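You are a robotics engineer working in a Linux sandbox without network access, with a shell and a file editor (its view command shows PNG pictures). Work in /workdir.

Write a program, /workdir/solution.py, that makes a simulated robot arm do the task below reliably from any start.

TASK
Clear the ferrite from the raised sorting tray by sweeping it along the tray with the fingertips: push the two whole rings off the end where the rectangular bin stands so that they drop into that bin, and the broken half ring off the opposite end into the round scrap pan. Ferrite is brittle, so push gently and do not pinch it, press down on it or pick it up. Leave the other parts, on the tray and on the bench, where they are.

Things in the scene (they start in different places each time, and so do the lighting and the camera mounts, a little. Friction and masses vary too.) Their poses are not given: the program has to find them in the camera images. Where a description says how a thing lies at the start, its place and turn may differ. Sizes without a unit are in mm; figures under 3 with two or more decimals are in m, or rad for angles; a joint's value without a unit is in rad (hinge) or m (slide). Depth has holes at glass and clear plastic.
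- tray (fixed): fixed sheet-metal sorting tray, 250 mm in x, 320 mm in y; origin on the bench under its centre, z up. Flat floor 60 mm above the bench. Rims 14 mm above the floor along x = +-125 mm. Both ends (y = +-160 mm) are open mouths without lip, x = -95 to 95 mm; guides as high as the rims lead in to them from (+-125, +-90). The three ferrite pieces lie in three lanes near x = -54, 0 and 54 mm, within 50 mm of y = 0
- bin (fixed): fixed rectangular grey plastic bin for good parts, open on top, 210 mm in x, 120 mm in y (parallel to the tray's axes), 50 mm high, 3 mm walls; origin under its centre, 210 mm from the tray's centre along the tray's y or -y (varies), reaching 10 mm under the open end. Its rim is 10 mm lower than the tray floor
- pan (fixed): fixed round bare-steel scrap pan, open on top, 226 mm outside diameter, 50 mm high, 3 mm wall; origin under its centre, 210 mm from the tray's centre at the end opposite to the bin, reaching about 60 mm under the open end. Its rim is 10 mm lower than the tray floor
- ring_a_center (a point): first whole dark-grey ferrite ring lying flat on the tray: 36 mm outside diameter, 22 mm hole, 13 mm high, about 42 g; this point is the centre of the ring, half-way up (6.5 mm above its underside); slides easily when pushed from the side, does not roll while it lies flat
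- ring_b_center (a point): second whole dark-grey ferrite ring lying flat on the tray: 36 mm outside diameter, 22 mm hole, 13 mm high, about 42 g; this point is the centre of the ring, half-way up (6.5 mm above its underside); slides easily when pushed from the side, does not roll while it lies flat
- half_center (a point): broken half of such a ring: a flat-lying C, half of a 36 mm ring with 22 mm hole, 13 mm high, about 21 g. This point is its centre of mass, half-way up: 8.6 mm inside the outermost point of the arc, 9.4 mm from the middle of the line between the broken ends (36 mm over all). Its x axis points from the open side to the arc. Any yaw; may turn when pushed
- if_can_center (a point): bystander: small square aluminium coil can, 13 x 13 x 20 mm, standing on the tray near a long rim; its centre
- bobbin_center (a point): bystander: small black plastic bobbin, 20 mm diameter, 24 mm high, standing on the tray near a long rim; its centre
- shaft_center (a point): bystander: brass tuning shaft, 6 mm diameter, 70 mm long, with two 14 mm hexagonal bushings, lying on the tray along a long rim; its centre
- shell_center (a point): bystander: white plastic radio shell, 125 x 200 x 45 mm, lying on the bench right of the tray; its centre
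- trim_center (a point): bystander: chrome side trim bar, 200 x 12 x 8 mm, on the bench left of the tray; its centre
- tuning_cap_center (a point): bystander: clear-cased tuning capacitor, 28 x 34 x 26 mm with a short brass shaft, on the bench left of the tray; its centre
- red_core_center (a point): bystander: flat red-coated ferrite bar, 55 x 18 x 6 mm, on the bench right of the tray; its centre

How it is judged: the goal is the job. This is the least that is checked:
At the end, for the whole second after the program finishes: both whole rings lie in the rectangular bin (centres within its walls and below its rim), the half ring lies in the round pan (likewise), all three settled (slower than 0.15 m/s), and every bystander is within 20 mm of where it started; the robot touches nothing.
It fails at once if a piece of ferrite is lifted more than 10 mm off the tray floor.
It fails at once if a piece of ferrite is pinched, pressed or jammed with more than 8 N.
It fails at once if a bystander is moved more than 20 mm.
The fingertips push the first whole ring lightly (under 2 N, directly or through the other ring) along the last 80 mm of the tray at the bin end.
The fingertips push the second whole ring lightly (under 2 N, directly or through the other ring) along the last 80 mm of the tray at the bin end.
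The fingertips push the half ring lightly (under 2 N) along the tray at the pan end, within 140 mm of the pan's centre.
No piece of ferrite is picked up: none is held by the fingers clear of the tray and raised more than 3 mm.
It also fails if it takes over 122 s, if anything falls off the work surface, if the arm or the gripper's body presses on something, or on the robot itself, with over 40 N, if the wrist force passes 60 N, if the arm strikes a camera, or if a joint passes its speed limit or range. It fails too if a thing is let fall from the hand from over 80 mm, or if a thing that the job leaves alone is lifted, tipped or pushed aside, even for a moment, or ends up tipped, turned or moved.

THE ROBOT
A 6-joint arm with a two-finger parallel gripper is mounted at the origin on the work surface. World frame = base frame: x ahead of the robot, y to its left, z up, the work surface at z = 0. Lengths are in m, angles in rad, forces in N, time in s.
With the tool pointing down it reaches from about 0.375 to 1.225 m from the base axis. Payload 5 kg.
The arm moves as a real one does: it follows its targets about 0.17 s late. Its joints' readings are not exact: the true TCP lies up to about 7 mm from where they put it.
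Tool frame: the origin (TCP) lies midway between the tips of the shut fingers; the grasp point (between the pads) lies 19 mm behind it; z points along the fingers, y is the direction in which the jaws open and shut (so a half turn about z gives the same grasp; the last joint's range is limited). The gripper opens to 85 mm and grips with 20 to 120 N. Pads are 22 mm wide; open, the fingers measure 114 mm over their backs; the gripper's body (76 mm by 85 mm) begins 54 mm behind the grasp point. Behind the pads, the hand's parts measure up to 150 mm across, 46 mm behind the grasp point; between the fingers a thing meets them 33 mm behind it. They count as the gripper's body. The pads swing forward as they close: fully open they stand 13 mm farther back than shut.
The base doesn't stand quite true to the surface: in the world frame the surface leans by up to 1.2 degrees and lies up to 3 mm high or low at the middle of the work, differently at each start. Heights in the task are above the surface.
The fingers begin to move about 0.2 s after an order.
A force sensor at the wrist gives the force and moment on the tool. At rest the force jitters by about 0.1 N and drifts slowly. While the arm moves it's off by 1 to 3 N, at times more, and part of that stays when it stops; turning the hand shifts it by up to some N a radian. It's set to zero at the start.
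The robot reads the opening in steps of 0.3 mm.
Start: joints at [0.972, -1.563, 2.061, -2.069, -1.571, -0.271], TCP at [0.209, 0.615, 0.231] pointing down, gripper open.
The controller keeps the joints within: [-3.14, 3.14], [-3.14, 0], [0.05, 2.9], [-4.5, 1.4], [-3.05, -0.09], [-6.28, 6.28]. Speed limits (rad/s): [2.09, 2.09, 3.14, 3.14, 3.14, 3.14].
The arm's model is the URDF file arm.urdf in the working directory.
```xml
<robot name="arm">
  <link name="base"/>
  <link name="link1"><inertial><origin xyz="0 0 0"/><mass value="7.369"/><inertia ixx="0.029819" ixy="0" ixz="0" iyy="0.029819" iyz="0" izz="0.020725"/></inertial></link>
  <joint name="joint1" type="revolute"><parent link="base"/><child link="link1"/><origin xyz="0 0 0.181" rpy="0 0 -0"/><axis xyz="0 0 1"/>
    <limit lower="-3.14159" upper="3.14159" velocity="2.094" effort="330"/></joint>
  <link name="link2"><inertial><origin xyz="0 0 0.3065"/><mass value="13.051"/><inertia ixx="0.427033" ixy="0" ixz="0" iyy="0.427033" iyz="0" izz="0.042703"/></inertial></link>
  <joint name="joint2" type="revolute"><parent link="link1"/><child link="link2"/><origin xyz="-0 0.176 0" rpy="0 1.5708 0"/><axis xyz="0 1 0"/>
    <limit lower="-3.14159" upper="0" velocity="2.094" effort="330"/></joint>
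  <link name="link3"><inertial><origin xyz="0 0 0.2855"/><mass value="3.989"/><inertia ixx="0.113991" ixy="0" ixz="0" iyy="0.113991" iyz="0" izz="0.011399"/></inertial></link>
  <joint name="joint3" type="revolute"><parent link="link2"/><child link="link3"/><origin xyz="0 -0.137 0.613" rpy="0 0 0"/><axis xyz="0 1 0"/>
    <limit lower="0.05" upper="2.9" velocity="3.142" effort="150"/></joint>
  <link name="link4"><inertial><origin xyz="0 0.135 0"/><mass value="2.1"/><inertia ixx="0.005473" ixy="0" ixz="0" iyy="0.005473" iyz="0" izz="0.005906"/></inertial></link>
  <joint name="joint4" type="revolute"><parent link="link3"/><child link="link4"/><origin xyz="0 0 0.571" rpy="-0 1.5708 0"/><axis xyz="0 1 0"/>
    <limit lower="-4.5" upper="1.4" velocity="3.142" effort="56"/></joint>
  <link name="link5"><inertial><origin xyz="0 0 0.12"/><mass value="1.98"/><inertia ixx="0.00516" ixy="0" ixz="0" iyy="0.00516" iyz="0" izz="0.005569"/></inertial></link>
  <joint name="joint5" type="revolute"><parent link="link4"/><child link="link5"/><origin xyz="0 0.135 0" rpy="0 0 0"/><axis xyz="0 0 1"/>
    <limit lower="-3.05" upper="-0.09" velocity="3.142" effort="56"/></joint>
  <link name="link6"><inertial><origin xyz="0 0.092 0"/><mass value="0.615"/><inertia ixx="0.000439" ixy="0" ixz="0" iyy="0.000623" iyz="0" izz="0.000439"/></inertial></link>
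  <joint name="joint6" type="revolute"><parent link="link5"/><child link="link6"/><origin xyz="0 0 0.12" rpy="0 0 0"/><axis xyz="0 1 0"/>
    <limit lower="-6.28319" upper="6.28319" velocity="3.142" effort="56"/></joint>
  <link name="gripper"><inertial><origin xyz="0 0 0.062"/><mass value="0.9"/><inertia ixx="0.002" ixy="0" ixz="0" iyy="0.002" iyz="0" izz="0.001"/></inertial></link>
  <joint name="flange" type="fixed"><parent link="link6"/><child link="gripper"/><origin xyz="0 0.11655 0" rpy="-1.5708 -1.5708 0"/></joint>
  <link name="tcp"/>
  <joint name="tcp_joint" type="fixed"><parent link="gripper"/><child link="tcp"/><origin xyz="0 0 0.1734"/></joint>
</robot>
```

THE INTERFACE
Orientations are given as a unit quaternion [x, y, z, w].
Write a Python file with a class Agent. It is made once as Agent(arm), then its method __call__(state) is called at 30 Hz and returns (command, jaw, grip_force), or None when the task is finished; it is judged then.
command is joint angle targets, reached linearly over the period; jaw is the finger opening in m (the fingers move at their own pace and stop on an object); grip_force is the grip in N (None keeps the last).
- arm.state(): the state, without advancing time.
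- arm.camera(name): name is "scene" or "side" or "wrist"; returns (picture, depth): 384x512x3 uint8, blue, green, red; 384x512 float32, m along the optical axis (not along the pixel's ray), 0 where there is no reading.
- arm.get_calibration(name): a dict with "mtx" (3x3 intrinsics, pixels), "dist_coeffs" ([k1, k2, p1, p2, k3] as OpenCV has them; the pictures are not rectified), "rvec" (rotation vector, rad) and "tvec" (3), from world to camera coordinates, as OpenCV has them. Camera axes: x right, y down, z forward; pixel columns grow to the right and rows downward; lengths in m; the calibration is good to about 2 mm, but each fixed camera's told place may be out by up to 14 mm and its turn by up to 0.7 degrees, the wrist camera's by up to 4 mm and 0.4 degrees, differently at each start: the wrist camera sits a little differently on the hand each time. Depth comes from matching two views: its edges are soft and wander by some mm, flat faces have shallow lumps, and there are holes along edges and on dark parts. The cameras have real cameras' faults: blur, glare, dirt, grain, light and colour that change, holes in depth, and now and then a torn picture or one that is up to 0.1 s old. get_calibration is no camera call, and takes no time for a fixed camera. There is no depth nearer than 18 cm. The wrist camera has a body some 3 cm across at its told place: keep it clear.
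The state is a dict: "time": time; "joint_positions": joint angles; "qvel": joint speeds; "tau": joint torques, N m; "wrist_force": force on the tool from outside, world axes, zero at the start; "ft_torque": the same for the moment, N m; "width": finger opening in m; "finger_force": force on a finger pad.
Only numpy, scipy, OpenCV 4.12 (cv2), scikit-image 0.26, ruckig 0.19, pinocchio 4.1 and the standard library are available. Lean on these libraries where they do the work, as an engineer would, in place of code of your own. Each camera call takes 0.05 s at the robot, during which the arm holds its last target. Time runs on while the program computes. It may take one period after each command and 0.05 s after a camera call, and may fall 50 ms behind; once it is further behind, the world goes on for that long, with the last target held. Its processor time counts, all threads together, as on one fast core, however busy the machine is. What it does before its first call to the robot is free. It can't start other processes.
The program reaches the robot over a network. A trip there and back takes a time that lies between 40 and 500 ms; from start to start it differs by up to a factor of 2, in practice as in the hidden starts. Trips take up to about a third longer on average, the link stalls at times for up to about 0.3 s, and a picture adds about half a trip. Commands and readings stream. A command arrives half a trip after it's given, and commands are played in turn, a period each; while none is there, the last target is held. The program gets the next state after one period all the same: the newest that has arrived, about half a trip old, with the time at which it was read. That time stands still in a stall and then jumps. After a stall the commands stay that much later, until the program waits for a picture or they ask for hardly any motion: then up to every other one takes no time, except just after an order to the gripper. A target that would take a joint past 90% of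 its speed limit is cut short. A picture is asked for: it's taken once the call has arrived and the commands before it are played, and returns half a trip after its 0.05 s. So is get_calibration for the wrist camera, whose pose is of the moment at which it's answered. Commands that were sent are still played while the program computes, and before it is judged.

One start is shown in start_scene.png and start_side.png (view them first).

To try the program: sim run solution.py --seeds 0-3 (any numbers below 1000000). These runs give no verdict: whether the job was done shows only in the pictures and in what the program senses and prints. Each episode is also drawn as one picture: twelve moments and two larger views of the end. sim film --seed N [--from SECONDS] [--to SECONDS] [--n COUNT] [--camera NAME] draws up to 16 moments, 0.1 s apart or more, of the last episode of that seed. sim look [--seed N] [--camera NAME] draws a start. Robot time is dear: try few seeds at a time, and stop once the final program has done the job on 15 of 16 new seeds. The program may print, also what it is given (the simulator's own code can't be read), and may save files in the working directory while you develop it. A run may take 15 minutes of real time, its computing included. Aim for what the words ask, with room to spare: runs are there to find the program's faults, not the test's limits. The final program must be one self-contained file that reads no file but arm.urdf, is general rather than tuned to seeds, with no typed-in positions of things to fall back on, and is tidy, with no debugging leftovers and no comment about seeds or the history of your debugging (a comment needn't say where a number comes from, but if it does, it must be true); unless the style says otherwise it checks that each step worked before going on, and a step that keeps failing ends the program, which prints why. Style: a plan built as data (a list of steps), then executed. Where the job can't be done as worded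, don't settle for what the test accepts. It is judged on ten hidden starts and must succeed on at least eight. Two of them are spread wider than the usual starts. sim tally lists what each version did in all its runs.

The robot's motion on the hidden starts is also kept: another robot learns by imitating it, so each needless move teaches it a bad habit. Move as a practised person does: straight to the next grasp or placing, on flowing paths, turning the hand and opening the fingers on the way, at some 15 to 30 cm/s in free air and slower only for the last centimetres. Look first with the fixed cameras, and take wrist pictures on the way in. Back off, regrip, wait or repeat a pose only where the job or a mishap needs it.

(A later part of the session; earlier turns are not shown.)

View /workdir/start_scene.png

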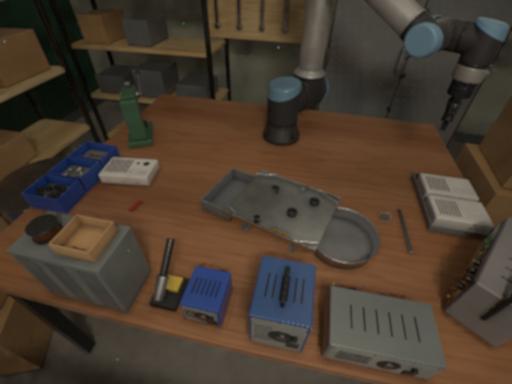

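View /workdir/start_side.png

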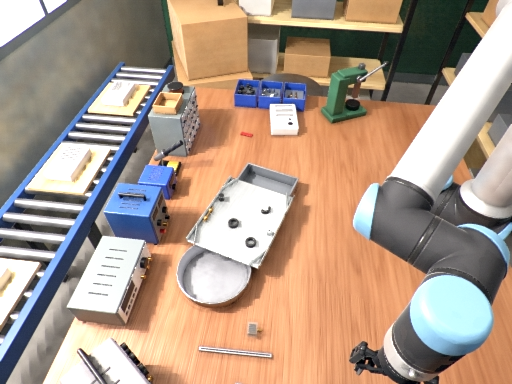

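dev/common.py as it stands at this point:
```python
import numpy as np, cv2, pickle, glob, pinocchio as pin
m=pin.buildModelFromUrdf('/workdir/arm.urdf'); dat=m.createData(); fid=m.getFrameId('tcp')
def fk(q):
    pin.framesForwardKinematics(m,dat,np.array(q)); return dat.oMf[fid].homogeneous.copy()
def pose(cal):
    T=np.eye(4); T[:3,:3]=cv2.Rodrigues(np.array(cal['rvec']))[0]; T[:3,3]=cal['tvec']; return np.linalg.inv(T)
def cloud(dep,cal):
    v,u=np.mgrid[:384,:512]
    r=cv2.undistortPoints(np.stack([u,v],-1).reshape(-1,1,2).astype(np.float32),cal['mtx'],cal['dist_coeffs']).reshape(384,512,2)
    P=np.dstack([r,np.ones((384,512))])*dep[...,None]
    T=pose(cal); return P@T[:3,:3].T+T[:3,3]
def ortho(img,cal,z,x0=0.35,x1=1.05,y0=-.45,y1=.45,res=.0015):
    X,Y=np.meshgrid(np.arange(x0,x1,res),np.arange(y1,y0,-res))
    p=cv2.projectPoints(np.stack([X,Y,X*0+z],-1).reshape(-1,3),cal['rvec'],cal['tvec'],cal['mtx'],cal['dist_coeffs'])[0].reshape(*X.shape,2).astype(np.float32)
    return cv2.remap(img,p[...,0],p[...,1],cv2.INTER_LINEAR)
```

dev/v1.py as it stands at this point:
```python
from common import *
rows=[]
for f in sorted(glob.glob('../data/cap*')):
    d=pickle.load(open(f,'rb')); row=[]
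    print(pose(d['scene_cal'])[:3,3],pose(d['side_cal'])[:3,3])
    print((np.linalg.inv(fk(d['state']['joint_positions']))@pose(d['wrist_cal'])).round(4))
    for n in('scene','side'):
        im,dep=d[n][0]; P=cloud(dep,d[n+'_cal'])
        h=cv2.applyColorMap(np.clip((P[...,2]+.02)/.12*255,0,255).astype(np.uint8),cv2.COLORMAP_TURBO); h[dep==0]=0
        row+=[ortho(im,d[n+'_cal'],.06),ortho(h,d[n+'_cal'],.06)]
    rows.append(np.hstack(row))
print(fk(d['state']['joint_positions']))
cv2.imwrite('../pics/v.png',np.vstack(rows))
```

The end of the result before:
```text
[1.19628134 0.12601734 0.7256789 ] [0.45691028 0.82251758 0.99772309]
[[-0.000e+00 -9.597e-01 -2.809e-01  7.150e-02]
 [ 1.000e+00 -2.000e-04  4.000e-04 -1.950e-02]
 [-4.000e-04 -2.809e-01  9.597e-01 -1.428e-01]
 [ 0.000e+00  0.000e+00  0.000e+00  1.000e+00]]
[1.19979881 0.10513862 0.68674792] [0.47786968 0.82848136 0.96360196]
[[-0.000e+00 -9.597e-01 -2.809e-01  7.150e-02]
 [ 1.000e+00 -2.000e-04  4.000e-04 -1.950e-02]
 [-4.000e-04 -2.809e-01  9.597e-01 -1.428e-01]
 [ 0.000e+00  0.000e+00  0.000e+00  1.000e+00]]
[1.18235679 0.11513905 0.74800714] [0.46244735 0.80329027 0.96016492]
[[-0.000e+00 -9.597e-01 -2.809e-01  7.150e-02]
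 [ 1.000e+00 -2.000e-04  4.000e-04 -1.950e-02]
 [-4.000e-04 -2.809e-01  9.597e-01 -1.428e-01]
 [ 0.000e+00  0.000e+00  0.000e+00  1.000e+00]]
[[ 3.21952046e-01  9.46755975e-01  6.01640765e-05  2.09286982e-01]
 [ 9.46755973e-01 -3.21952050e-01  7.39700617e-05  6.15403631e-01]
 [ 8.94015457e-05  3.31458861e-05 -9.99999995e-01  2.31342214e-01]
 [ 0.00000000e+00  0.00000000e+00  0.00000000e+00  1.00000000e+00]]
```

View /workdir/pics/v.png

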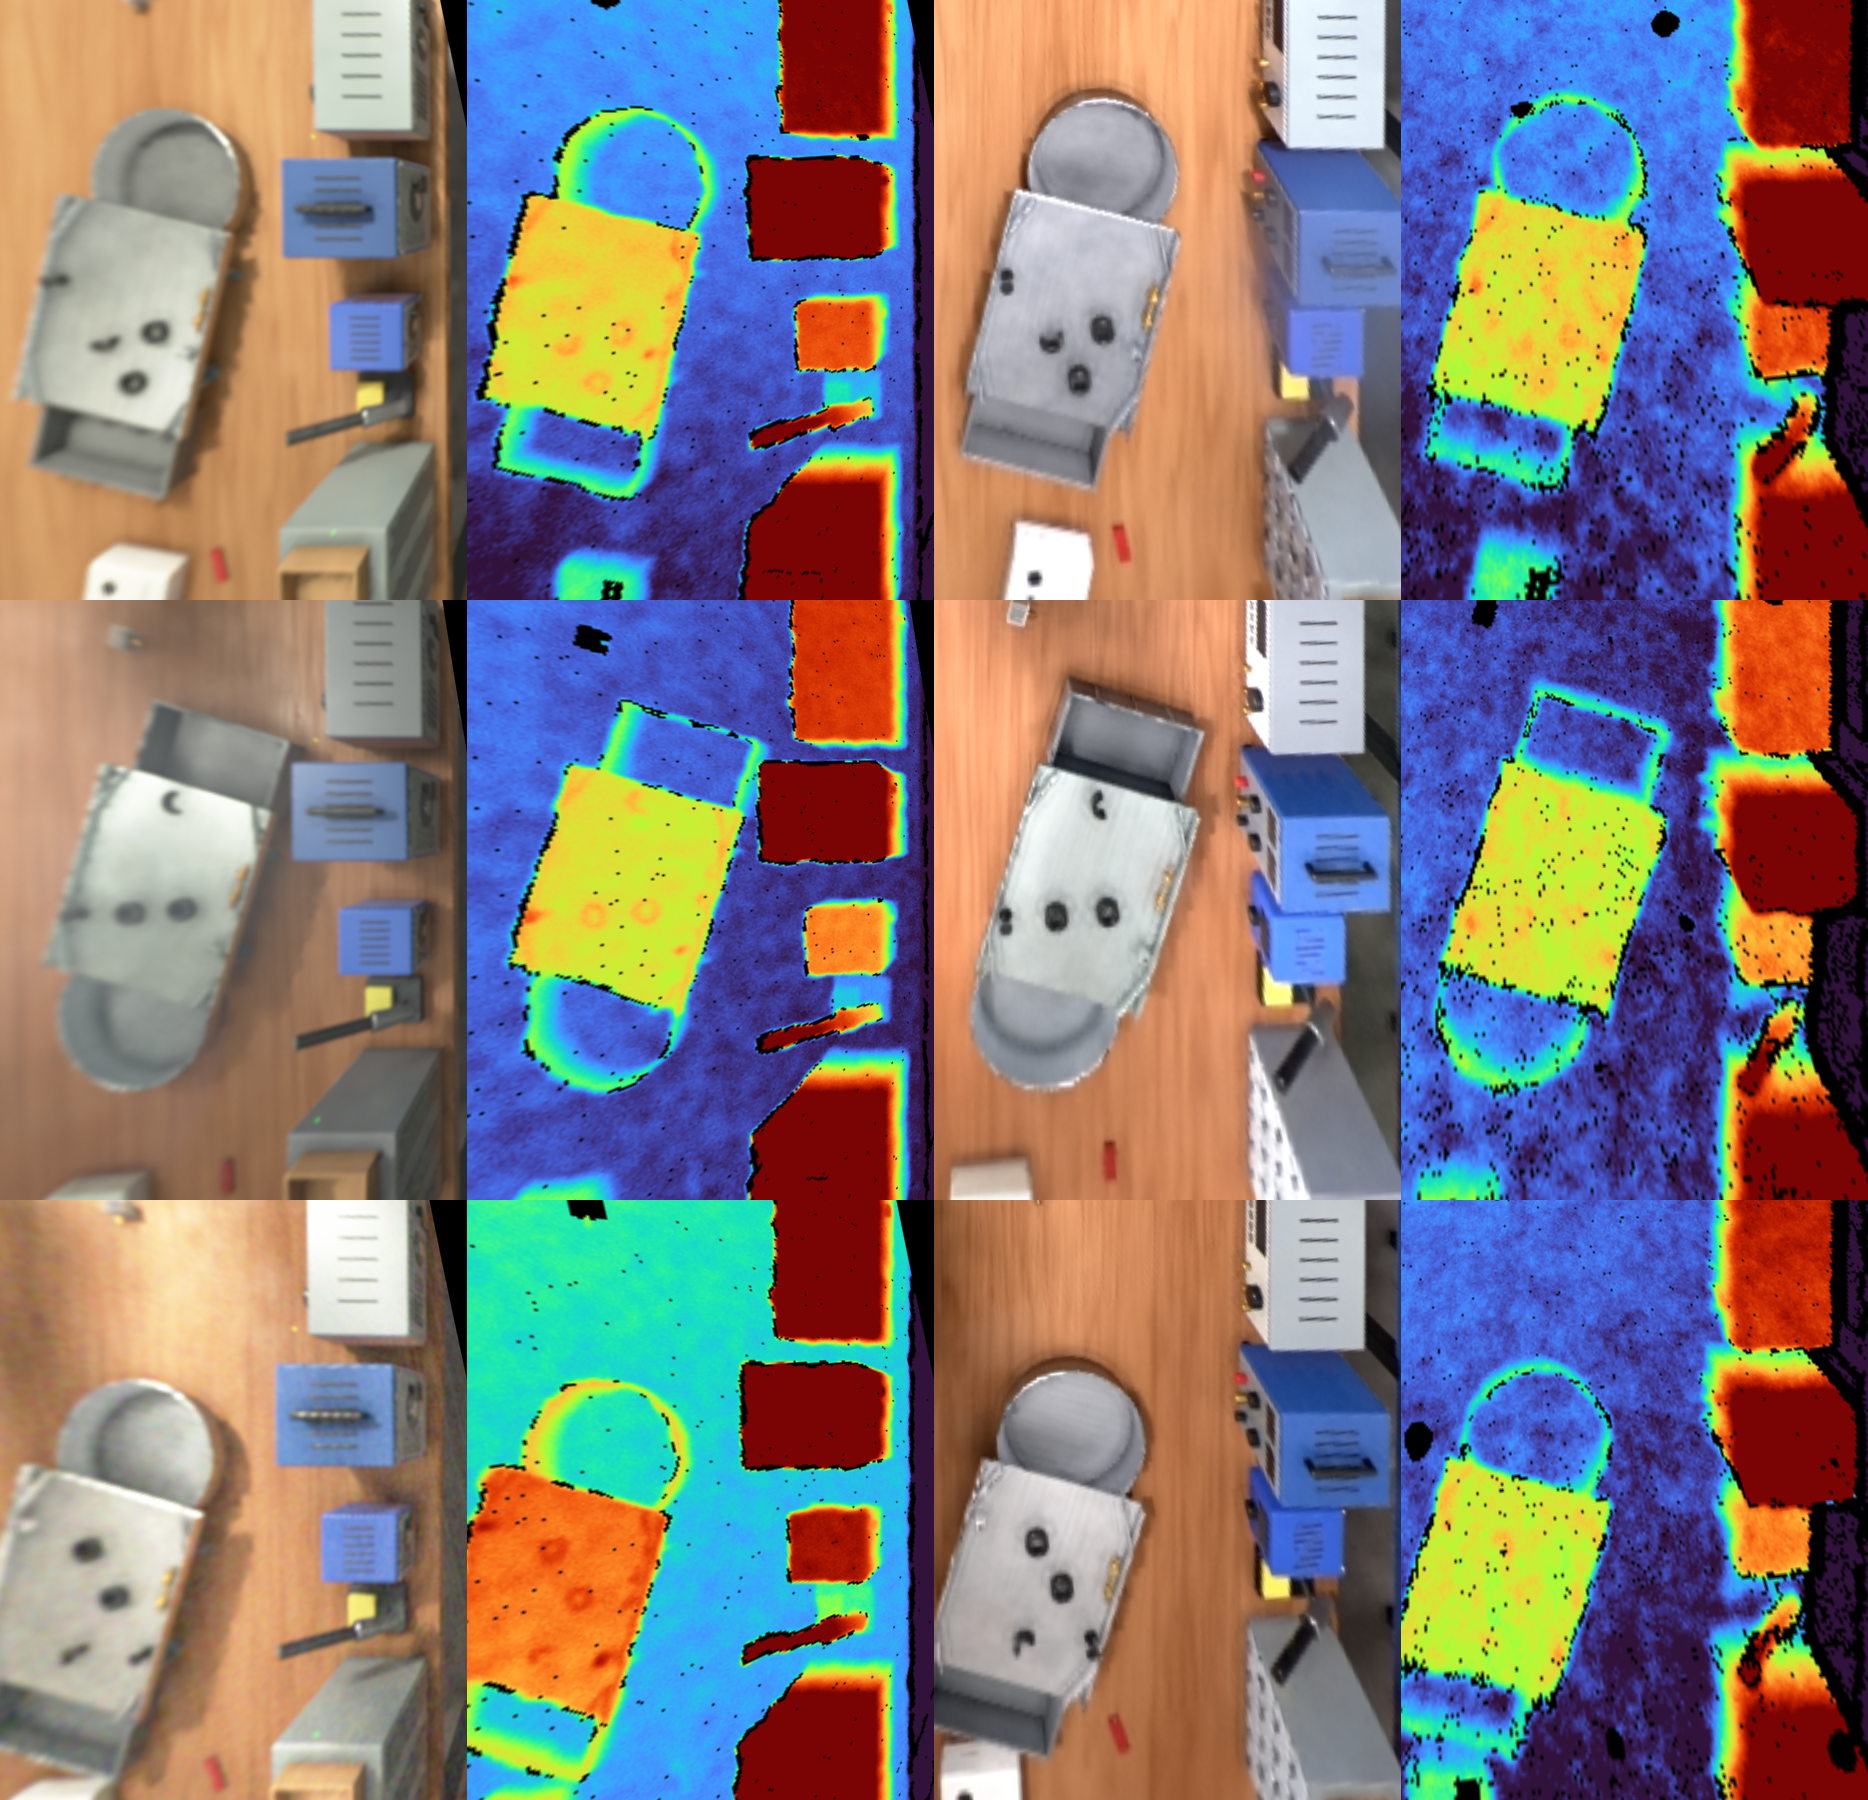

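```bash
cd /workdir; for s in $(seq 3 22); do sim look --seed $s --camera side; done | awk '{print $2}' > /tmp/l; python3 - <<'E'
import cv2,numpy as np
ims=[cv2.imread(f.strip()) for f in open('/tmp/l')]
print(ims[0].shape)
ims=[cv2.resize(i[110:350,130:370],(400,400),interpolation=cv2.INTER_CUBIC) for i in ims]
cv2.imwrite('pics/v.png',np.vstack([np.hstack(ims[i:i+5]) for i in range(0,20,5)]))
E
python3 -c "import mujoco" ; python3 -c "import matplotlib"; python3 -c "import numba"; which gcc
```

View /workdir/pics/v.png

```text
(384, 512, 3)
Traceback (most recent call last):
  File "<string>", line 1, in <module>
    import matplotlib
ModuleNotFoundError: No module named 'matplotlib'
Traceback (most recent call last):
  File "<string>", line 1, in <module>
    import numba
ModuleNotFoundError: No module named 'numba'
which: no gcc in (/usr/local/sbin:/usr/local/bin:/usr/sbin:/usr/bin:/sbin:/bin)
```

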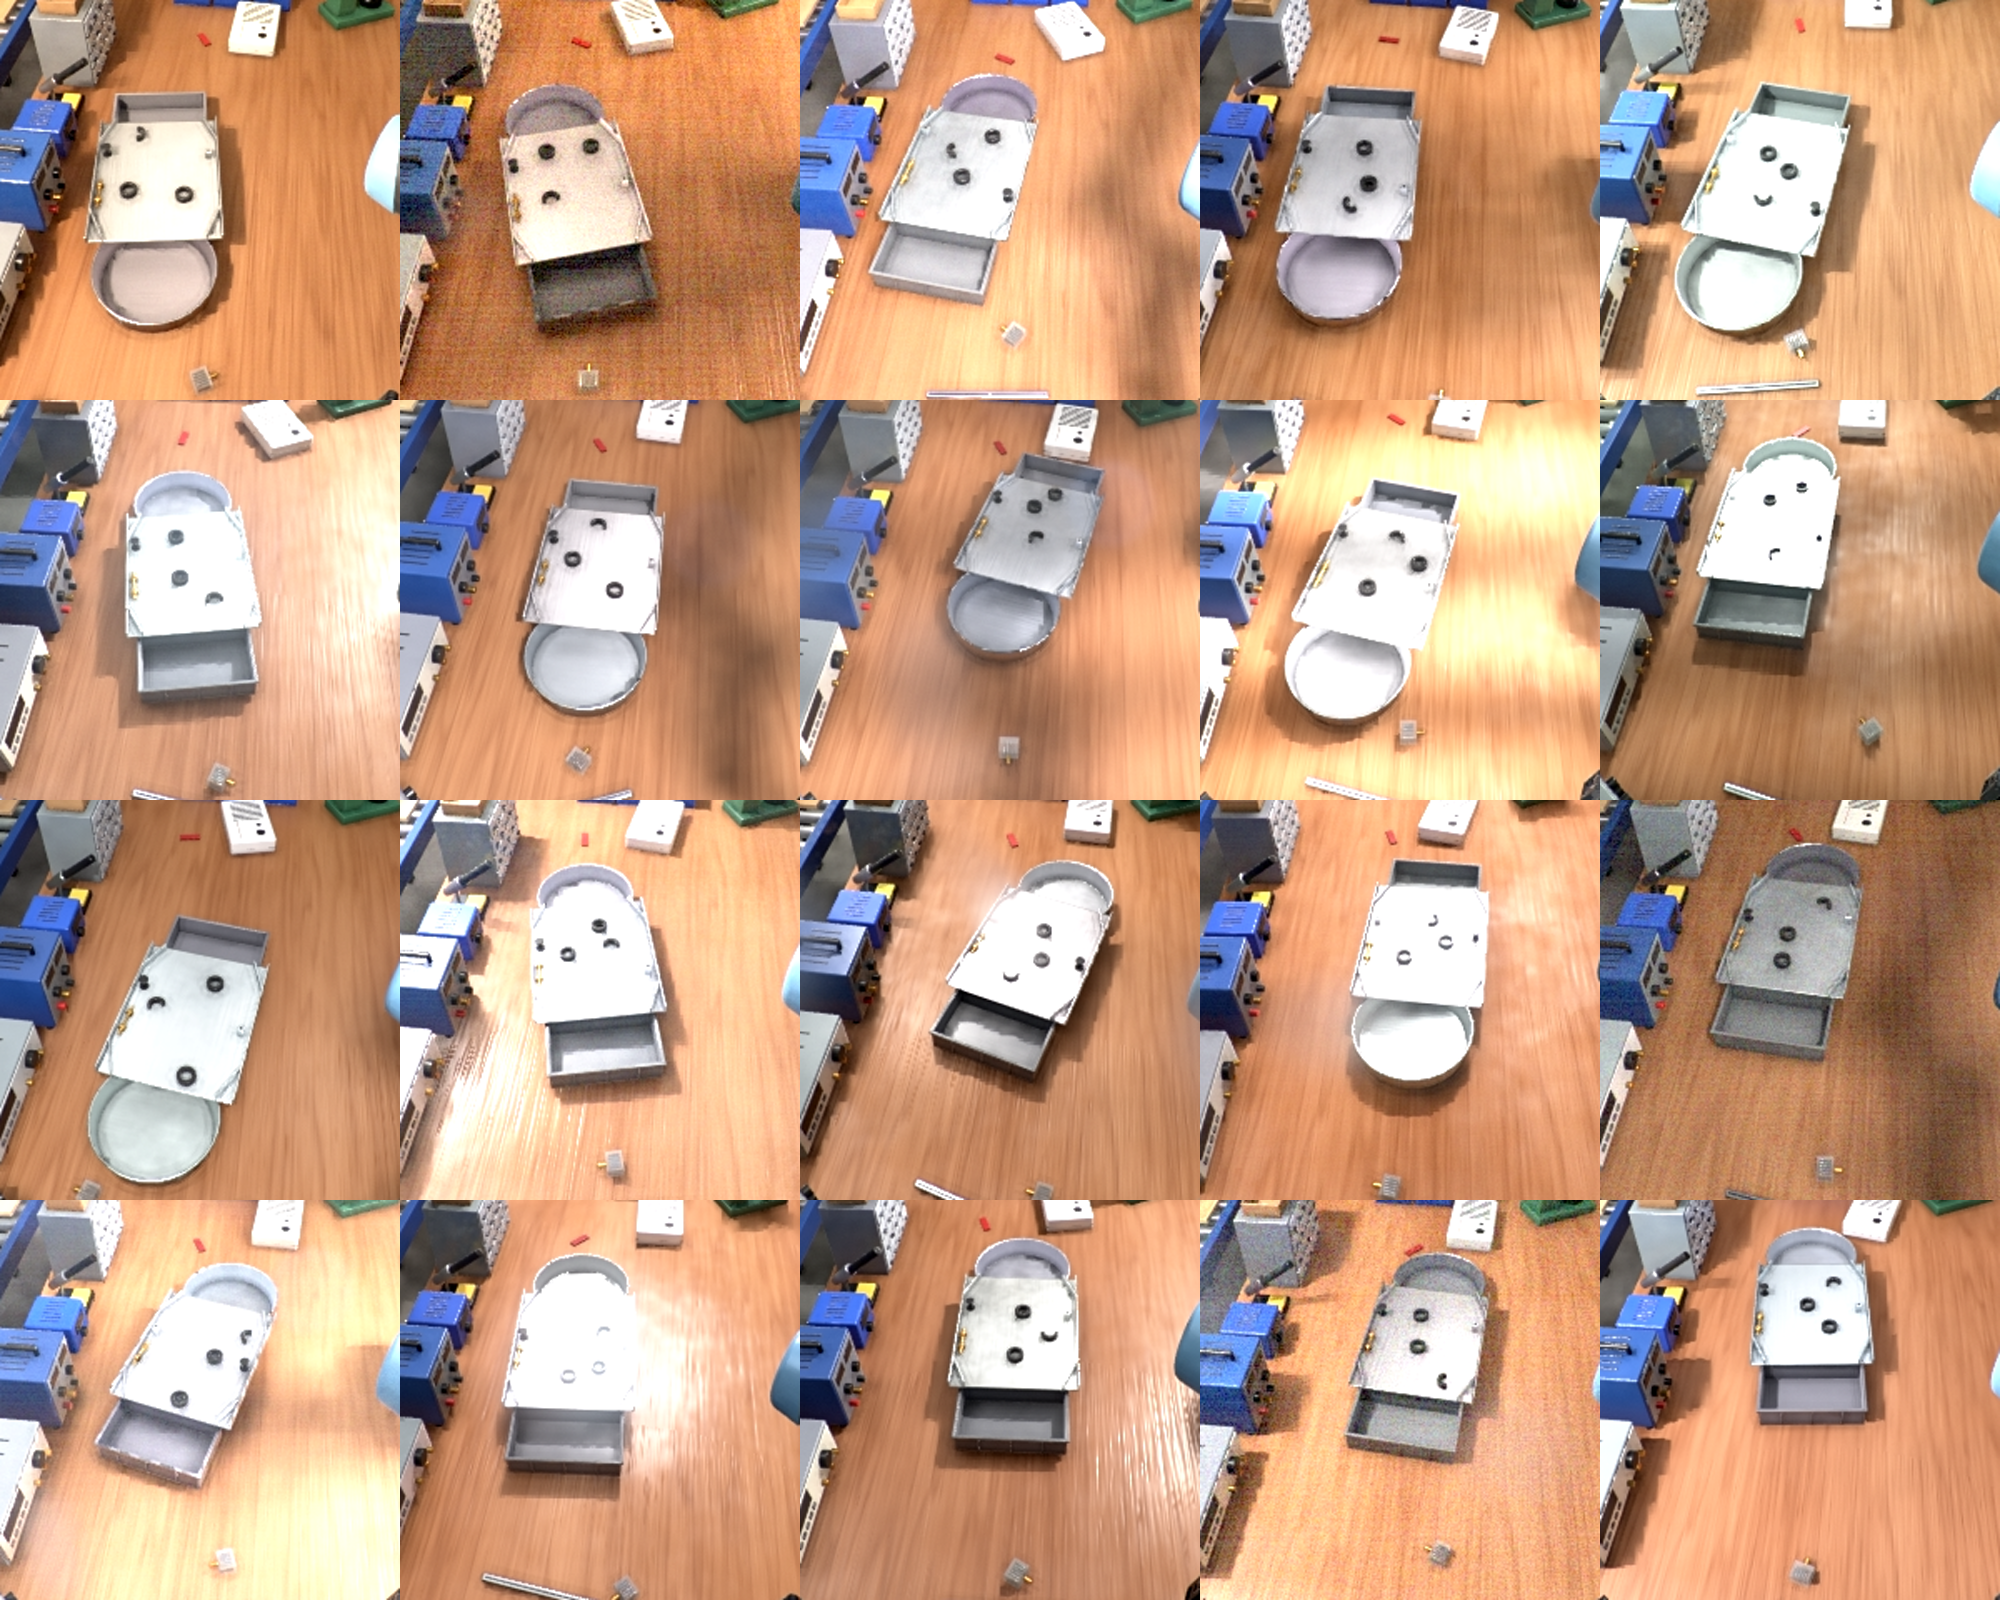

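```bash
cd /workdir; cat > dev/base.py <<'E'
import numpy as np, cv2, pinocchio as pin
from scipy.spatial.transform import Rotation
m=pin.buildModelFromUrdf('/workdir/arm.urdf'); dat=m.createData(); fid=m.getFrameId('tcp')
def fk(q):
    pin.framesForwardKinematics(m,dat,np.array(q)); return dat.oMf[fid].homogeneous.copy()
def ik(T,q):
    q=np.array(q); G=pin.SE3(T)
    for _ in range(20):
        pin.framesForwardKinematics(m,dat,q); e=pin.log6(dat.oMf[fid].actInv(G)).vector
        if np.linalg.norm(e)<1e-6: break
        q=q+np.linalg.solve(pin.computeFrameJacobian(m,dat,q,fid),e)
    return q
def hand(p):
    c,s=np.cos(p[3]),np.sin(p[3]); T=np.eye(4); T[:3,:3]=[[c,s,0],[s,-c,0],[0,0,-1]]; T[:3,3]=p[:3]; return T
def pose(cal):
    T=np.eye(4); T[:3,:3]=cv2.Rodrigues(np.array(cal['rvec']))[0]; T[:3,3]=cal['tvec']; return np.linalg.inv(T)
def cloud(dep,cal):
    v,u=np.mgrid[:384,:512]
    r=cv2.undistortPoints(np.stack([u,v],-1).reshape(-1,1,2).astype(np.float32),cal['mtx'],cal['dist_coeffs']).reshape(384,512,2)
    P=np.dstack([r,np.ones((384,512))])*dep[...,None]
    T=pose(cal); return P@T[:3,:3].T+T[:3,3]
def plane(P,tols):
    A=np.c_[P[:,:2],np.ones(len(P))]; c=np.array([0,0,np.median(P[:,2])])
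    for t in tols:
        k=abs(A@c-P[:,2])<t; c=np.linalg.lstsq(A[k],P[k,2],rcond=None)[0]
    return c
def coarse(dep,cal):
    P=cloud(dep,cal)[dep>0]
    P=P[(P[:,0]>.1)&(P[:,0]<1.1)&(abs(P[:,1])<.7)&(P[:,2]>-.05)&(P[:,2]<.15)]
    c=plane(P[P[:,2]<.045][::5],(.03,.015,.008,.005))
    h=P[:,2]-P[:,:2]@c[:2]-c[2]
    Q=P[(h>.05)&(h<.085)]; r=.005
    G=np.zeros((280,240),np.uint8); G[((Q[:,1]+.7)/r).astype(int),(Q[:,0]/r).astype(int)]=1
    G=cv2.morphologyEx(G,cv2.MORPH_CLOSE,np.ones((3,3),np.uint8))
    G=cv2.morphologyEx(G,cv2.MORPH_OPEN,np.ones((7,7),np.uint8))
    cs=cv2.findContours(G,cv2.RETR_EXTERNAL,cv2.CHAIN_APPROX_NONE)[0]
    (x,y),(w,l),a=cv2.minAreaRect(max(cs,key=cv2.contourArea))
    if w<l: a+=90
    ctr=np.array([(x+.5)*r,(y+.5)*r-.7])
    return ctr,np.radians(a)%np.pi,ctr@c[:2]+c[2]+.06,(w*r,l*r)
E
cat > dev/cap2.py <<'E'
exec(open('/workdir/dev/base.py').read())
import pickle,time
class Agent:
    def __init__(s, arm):
        s.arm=arm; s.g=s.run(); s.st=arm.state(); s.q=s.st['joint_positions']; s.jaw=.085; s.log=[]
    def __call__(s,st):
        s.st=st; return next(s.g,None)
    def go(s,p,T):
        n=int(T*30)
        for i in range(1,n+1):
            u=i/n; u=u*u*(3-2*u); s.q=ik(hand(s.p+(p-s.p)*u),s.q); yield s.q,s.jaw,None
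        s.p=p
    def pic(s,n):
        im,dep=s.arm.camera(n); cal=s.arm.get_calibration(n)
        s.log.append(dict(name=n,im=im,dep=dep,cal=cal,st=s.arm.state(),q=s.q)); return im,dep,cal
    def run(s):
        T=fk(s.q); s.p=np.r_[T[:3,3],np.arctan2(T[1,0],T[0,0])]
        s.pic('wrist')
        im,dep,cal=s.pic('scene'); c,a,z,sz=coarse(dep,cal); print(c,a,z,sz)
        u=np.array([np.cos(a),np.sin(a)]); v=np.array([u[1],-u[0]])
        xy=c+u*.015+v*.0
        yield from s.go(np.r_[xy,z+.23,a],3)
        yield from s.go(s.p,.4)
        s.pic('wrist'); s.jaw=.014
        yield from s.go(np.r_[xy-u*.03,z+.09,a],1.5)
        yield from s.go(s.p,.4)
        s.pic('wrist')
        yield from s.go(np.r_[c+u*.16,z+.06,a],1.2)
        s.pic('scene')
        pickle.dump(s.log,open(f'/workdir/data/w_{time.time():.3f}.pkl','wb'))
E
cd dev; python3 -c "
from base import *
import glob,pickle
for f in sorted(glob.glob('../data/cap*')):
    d=pickle.load(open(f,'rb'))
    for n in ('scene','side'): print(coarse(d[n][0][1],d[n+'_cal']))
" && cd .. && sim run dev/cap2.py --seeds 16-19
```

```text
(array([ 0.52820488, -0.02825409]), np.float64(1.3397057163673964), np.float64(0.053498519360100714), (0.3280988311767578, 0.2731294059753418))
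(array([ 0.55816711, -0.02596497]), np.float64(1.3134726475237344), np.float64(0.05216201794909252), (0.3214250183105469, 0.26111009597778323))
(array([0.57730133, 0.01536301]), np.float64(1.2860659235876744), np.float64(0.050088171751075966), (0.32724700927734374, 0.2842929077148438))
(array([0.58100006, 0.00300003]), np.float64(1.2490457207486465), np.float64(0.048830587265278405), (0.32571456909179686, 0.2687936019897461))
(array([ 0.48611748, -0.13783218]), np.float64(1.2818209779681426), np.float64(0.07178340620407792), (0.3265500259399414, 0.2768097496032715))
(array([ 0.50325974, -0.13662457]), np.float64(1.2958864632653961), np.float64(0.0476948990922168), (0.3268627166748047, 0.26677129745483397))
seed 16: ran (13.31 s)
  peaks (forces smoothed over 0.04 s; joint_speed as a share of its limit): {'wrist_N': 1.1, 'joint_speed': 0.36}
  printed:
    [ 0.49891132 -0.0082869 ] 1.5019398973367344 0.05303433518717685 (0.32440185546875, 0.2760683631896973)
seed 17: ran (12.05 s)
  peaks (forces smoothed over 0.04 s; joint_speed as a share of its limit): {'wrist_N': 0.82, 'joint_speed': 0.36}
  printed:
    [ 0.58534054 -0.04205254] 1.508377556639783 0.06203470086643604 (0.3206243896484375, 0.2750882339477539)
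seed 18: ran (12.39 s)
  peaks (forces smoothed over 0.04 s; joint_speed as a share of its limit): {'wrist_N': 1.38, 'joint_speed': 0.33}
  printed:
    [0.56977898 0.01919891] 1.301628771207825 0.051432384980384334 (0.3269264602661133, 0.27905921936035155)
seed 19: ran (13.87 s)
  peaks (forces smoothed over 0.04 s; joint_speed as a share of its limit): {'wrist_N': 0.82, 'joint_speed': 0.34}
  printed:
    [0.58253891 0.00437744] 1.6332151385619023 0.06361813028714901 (0.2747763442993164, 0.32374332427978514)
seed 16 drawn, picture: /workdir/pics/film_7_16.png
seed 17 drawn, picture: /workdir/pics/film_7_17.png
seed 18 drawn, picture: /workdir/pics/film_7_18.png
seed 19 drawn, picture: /workdir/pics/film_7_19.png
4 run
```

```bash
cd /workdir/dev; cat > v2.py <<'E'
from base import *
import glob,pickle
rows=[]
for f in sorted(glob.glob('../data/w_*')):
    L=pickle.load(open(f,'rb')); row=[]
    for d in L[2:4]:
        P=cloud(d['dep'],d['cal']); k=(d['dep']>0)&(abs(P[...,2]-.058)<.02)
        c=plane(P[k],(.01,.005,.003,.002)); h=P[...,2]-P[...,:2]@c[:2]-c[2]
        T=fk(d['st']['joint_positions'])
        print(c[:2].round(4),round(c[:2]@fk(L[2]['q'])[:2,3]+c[2],4),h[k&(abs(h)<.005)].std().round(5),(T-fk(d['q']))[:3,3].round(5),d['st']['width'],d['st']['wrist_force'].round(2))
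        H=cv2.applyColorMap(np.clip((h+.005)/.025*255,0,255).astype(np.uint8),cv2.COLORMAP_TURBO); H[d['dep']==0]=0
        row+=[d['im'],H]
    rows.append(np.hstack(row))
cv2.imwrite('../pics/v.png',np.vstack(rows))
rows=[]
for f in sorted(glob.glob('../data/w_*')):
    L=pickle.load(open(f,'rb')); rows.append(np.hstack([L[0]['im'],L[1]['im'],L[4]['im']]))
cv2.imwrite('../pics/v2.png',np.vstack(rows))
E
python3 v2.py
```

View /workdir/pics/v.png

View /workdir/pics/v2.png

```text
[0.0198 0.0071] 0.0666 0.00101 [ 0. -0.  0.] 0.084952 [-0.14 -0.19 -0.02]
[0.0197 0.0064] 0.0667 0.00084 [ 0. -0.  0.] 0.013986 [ 0.15 -0.01  0.06]
[0.0107 0.019 ] 0.0656 0.00104 [-0.  0. -0.] 0.084952 [-0.37  0.11  0.05]
[0.011  0.0187] 0.0653 0.00088 [-0.  0. -0.] 0.013986 [-0.15  0.    0.25]
[0.0138 0.018 ] 0.0621 0.00107 [-0. -0. -0.] 0.084952 [-0.35  0.25 -0.34]
[0.0143 0.0178] 0.0622 0.00088 [-0.  0. -0.] 0.013986 [-0.2   0.13 -0.06]
[ 0.0025 -0.0075] 0.0682 0.00102 [ 0.  0. -0.] 0.084952 [ 0.35  0.02 -0.03]
[ 0.0028 -0.008 ] 0.0671 0.00089 [0. 0. 0.] 0.013986 [0.22 0.02 0.01]
```

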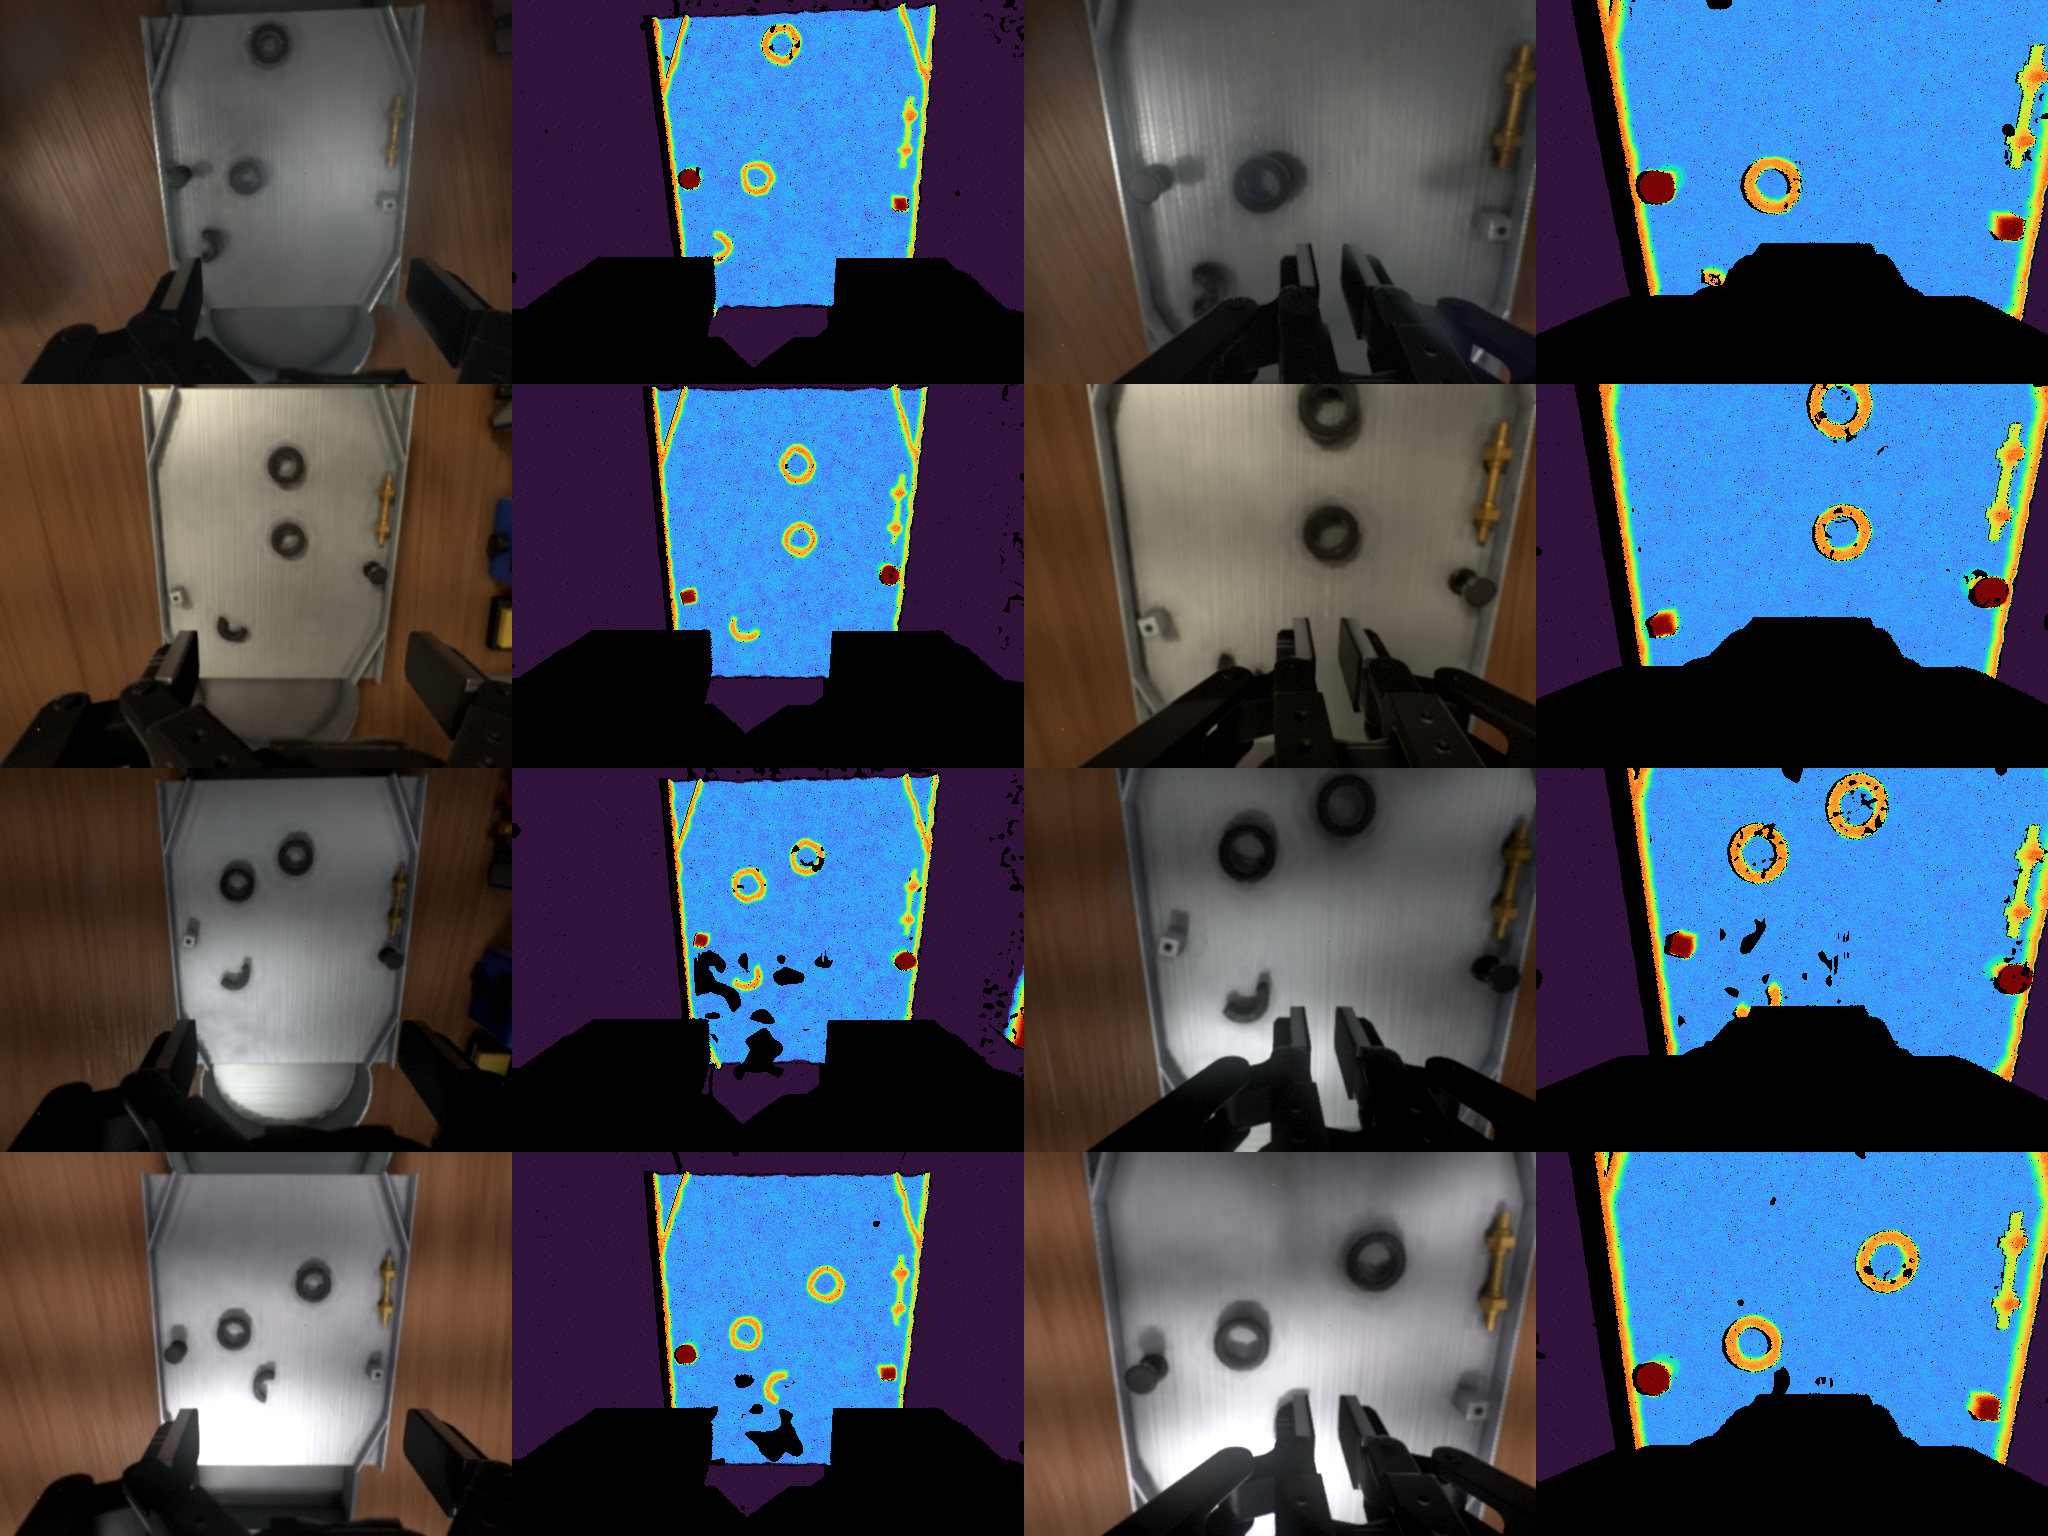

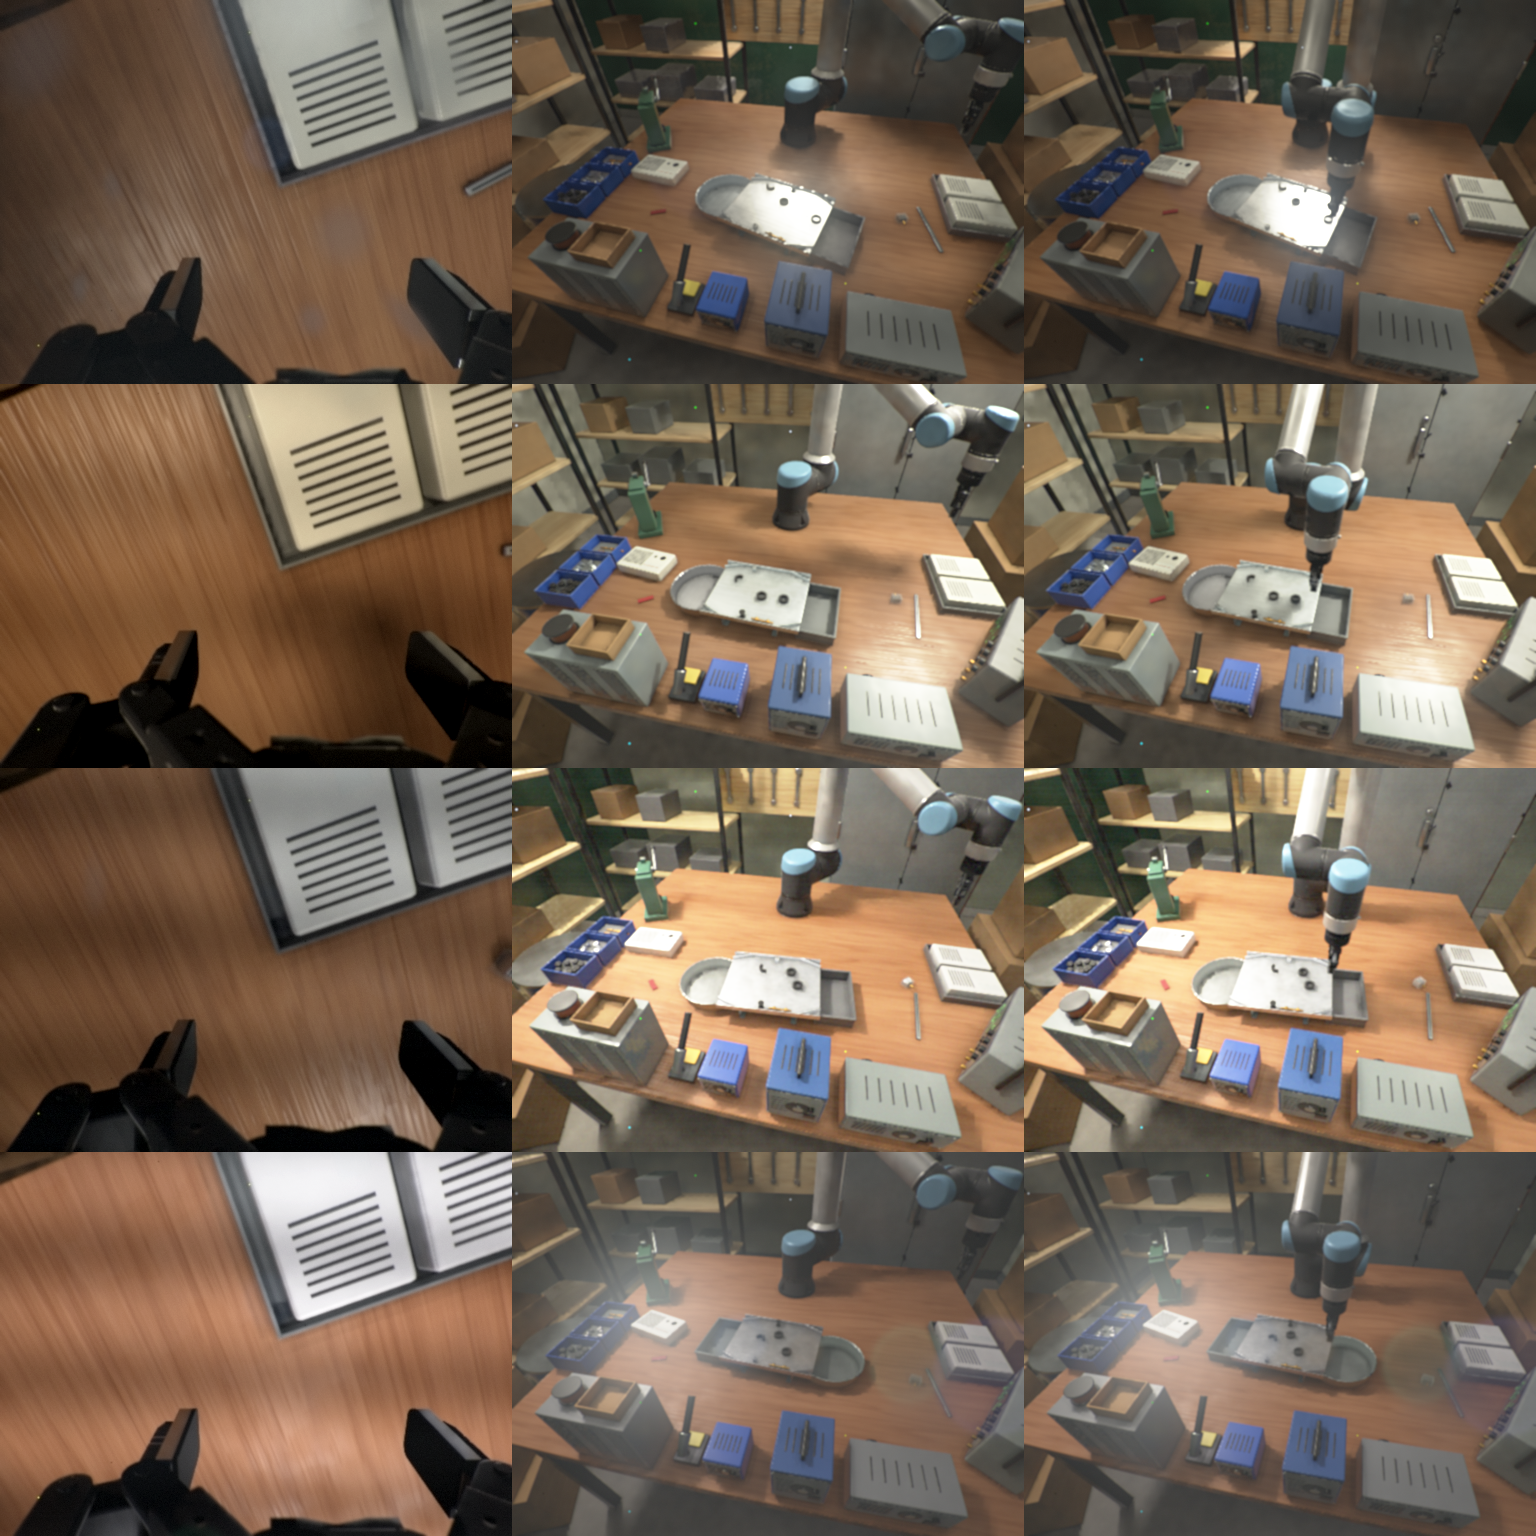

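```bash
cd /workdir/dev; cat > push2d.py <<'E'
"""Own quasi-static planar pushing model, vectorised over cases."""
import numpy as np, sys
def shape(half):
    if half:
        a=np.linspace(-np.pi/2,np.pi/2,41); r=np.linspace(11,18,6)
        P=np.vstack([np.c_[18*np.cos(a),18*np.sin(a)],np.c_[11*np.cos(a),11*np.sin(a)],np.c_[0*r,r],np.c_[0*r,-r]])
        return P-[9.4,0]
E
cat > mjpush.py <<'E'
import mujoco, numpy as np, itertools, sys
from multiprocessing import Pool
def model(gap,mu,mf,half):
    n=8 if half else 16; me=''; ge=''
    for i in range(n):
        a=-np.pi/2+np.pi/8*np.array([i,i+1])
        v=[(r*np.cos(t)-(.0094 if half else 0),r*np.sin(t),z) for r in(.011,.018) for t in a for z in(-.0065,.0065)]
        me+=f'<mesh name="m{i}" vertex="{" ".join(f"{x:.6f}" for p in v for x in p)}"/>'
        ge+=f'<geom type="mesh" mesh="m{i}" mass="0.0026" friction="{mf}"/>'
    y=gap/2+.0035
    return mujoco.MjModel.from_xml_string(f'''<mujoco><option timestep="0.002" cone="elliptic" impratio="10" integrator="implicitfast"/><default><geom solref="0.006 1"/></default><asset>{me}</asset><worldbody>
<geom type="plane" size="1 1 .1" friction="{mf}"/>
<body pos="0 0 .0065"><freejoint/>{ge}</body>
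<body pos="0 0 .025"><joint type="slide" axis="1 0 0"/><joint type="slide" axis="0 1 0"/><joint type="hinge" axis="0 0 1" armature="1"/>
<geom type="box" size=".011 .0035 .02" pos="0 {y} 0" mass="50" friction="{mu}"/><geom type="box" size=".011 .0035 .02" pos="0 {-y} 0" mass="50" friction="{mu}"/></body></worldbody></mujoco>''')
def run(m,yaw,off,R=None,v=.08,L=.28,turn=.9,aim=0):
    d=mujoco.MjData(m); d.qpos[3:7]=[np.cos(yaw/2),0,0,np.sin(yaw/2)]
    a=np.linspace(-np.pi/2,np.pi/2,30)+yaw; ys=.018*np.sin(a)-.0094*np.sin(yaw)
    c=np.array([-.018,off+aim*(ys.max()+ys.min())/2]); th=0; lead=.024
    d.qpos[7:9]=c-[lead,0]; s=0
    while s<L:
        w=v/R if R and .03<s<.03+R*turn else (-v/R if R and .03+R*turn<s<.03+R*turn*1.5 else 0)
        th=d.qpos[9]; t=np.array([np.cos(th),np.sin(th)]); nn=np.array([-t[1],t[0]])
        d.qvel[6:8]=v*t-w*lead*nn; d.qvel[8]=w
        mujoco.mj_step(m,d,5); s+=v*.01
    r=d.qpos[:2]-d.qpos[7:9]; return r@t,r@nn
def job(a):
    gap,mu,mf,R,aim=a; m=model(gap,mu,mf,True); out=[]
    for off in(0,.002,.004,.006):
        r=np.array([run(m,y,off,R,aim=aim) for y in np.arange(24)*np.pi/12+.05]); out.append(((r[:,0]<-.01).sum(),int((r[:,0]<.013).sum()-(r[:,0]<-.01).sum())))
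    return a,[(int(a),b) for a,b in out]
if __name__=='__main__':
    with Pool(4) as p:
        for a,o in p.imap(job,[(g,mu,mf,R,aim) for g in(.008,.012,.016,.02,.024) for mu,mf in((1,.35),(.5,.35)) for R in(None,.06) for aim in (0,)]): print(a,o,flush=True)
E
rm push2d.py; time python3 mjpush.py
```

```text
(0.008, 1, 0.35, None, 0) [(11, 0), (10, 0), (11, 0), (12, 0)]
(0.008, 1, 0.35, 0.06, 0) [(12, 0), (11, 0), (11, 2), (12, 1)]
(0.008, 0.5, 0.35, None, 0) [(9, 0), (8, 0), (9, 1), (8, 0)]
(0.008, 0.5, 0.35, 0.06, 0) [(9, 0), (7, 0), (9, 0), (9, 0)]
(0.012, 1, 0.35, None, 0) [(6, 5), (7, 4), (6, 6), (7, 5)]
(0.012, 1, 0.35, 0.06, 0) [(4, 6), (7, 4), (6, 6), (7, 6)]
(0.012, 0.5, 0.35, None, 0) [(1, 5), (5, 4), (4, 6), (5, 4)]
(0.012, 0.5, 0.35, 0.06, 0) [(1, 5), (6, 4), (4, 6), (5, 5)]
(0.016, 1, 0.35, None, 0) [(2, 6), (2, 7), (2, 7), (3, 7)]
(0.016, 1, 0.35, 0.06, 0) [(1, 7), (2, 7), (3, 6), (3, 7)]
(0.016, 0.5, 0.35, None, 0) [(0, 6), (0, 7), (3, 6), (4, 7)]
(0.016, 0.5, 0.35, 0.06, 0) [(0, 6), (0, 7), (3, 7), (4, 7)]
(0.02, 1, 0.35, None, 0) [(8, 0), (8, 0), (9, 0), (9, 0)]
(0.02, 1, 0.35, 0.06, 0) [(8, 0), (8, 0), (9, 0), (8, 1)]
(0.02, 0.5, 0.35, None, 0) [(8, 0), (8, 0), (8, 0), (10, 0)]
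(0.02, 0.5, 0.35, 0.06, 0) [(8, 0), (8, 0), (8, 0), (10, 0)]
(0.024, 1, 0.35, None, 0) [(10, 0), (9, 0), (10, 0), (11, 0)]
(0.024, 1, 0.35, 0.06, 0) [(10, 0), (10, 0), (10, 0), (11, 0)]
(0.024, 0.5, 0.35, None, 0) [(10, 0), (9, 0), (10, 0), (12, 0)]
(0.024, 0.5, 0.35, 0.06, 0) [(10, 0), (9, 0), (10, 0), (11, 0)]

real	0m43.098s
user	2m45.263s
sys	0m0.163s
```

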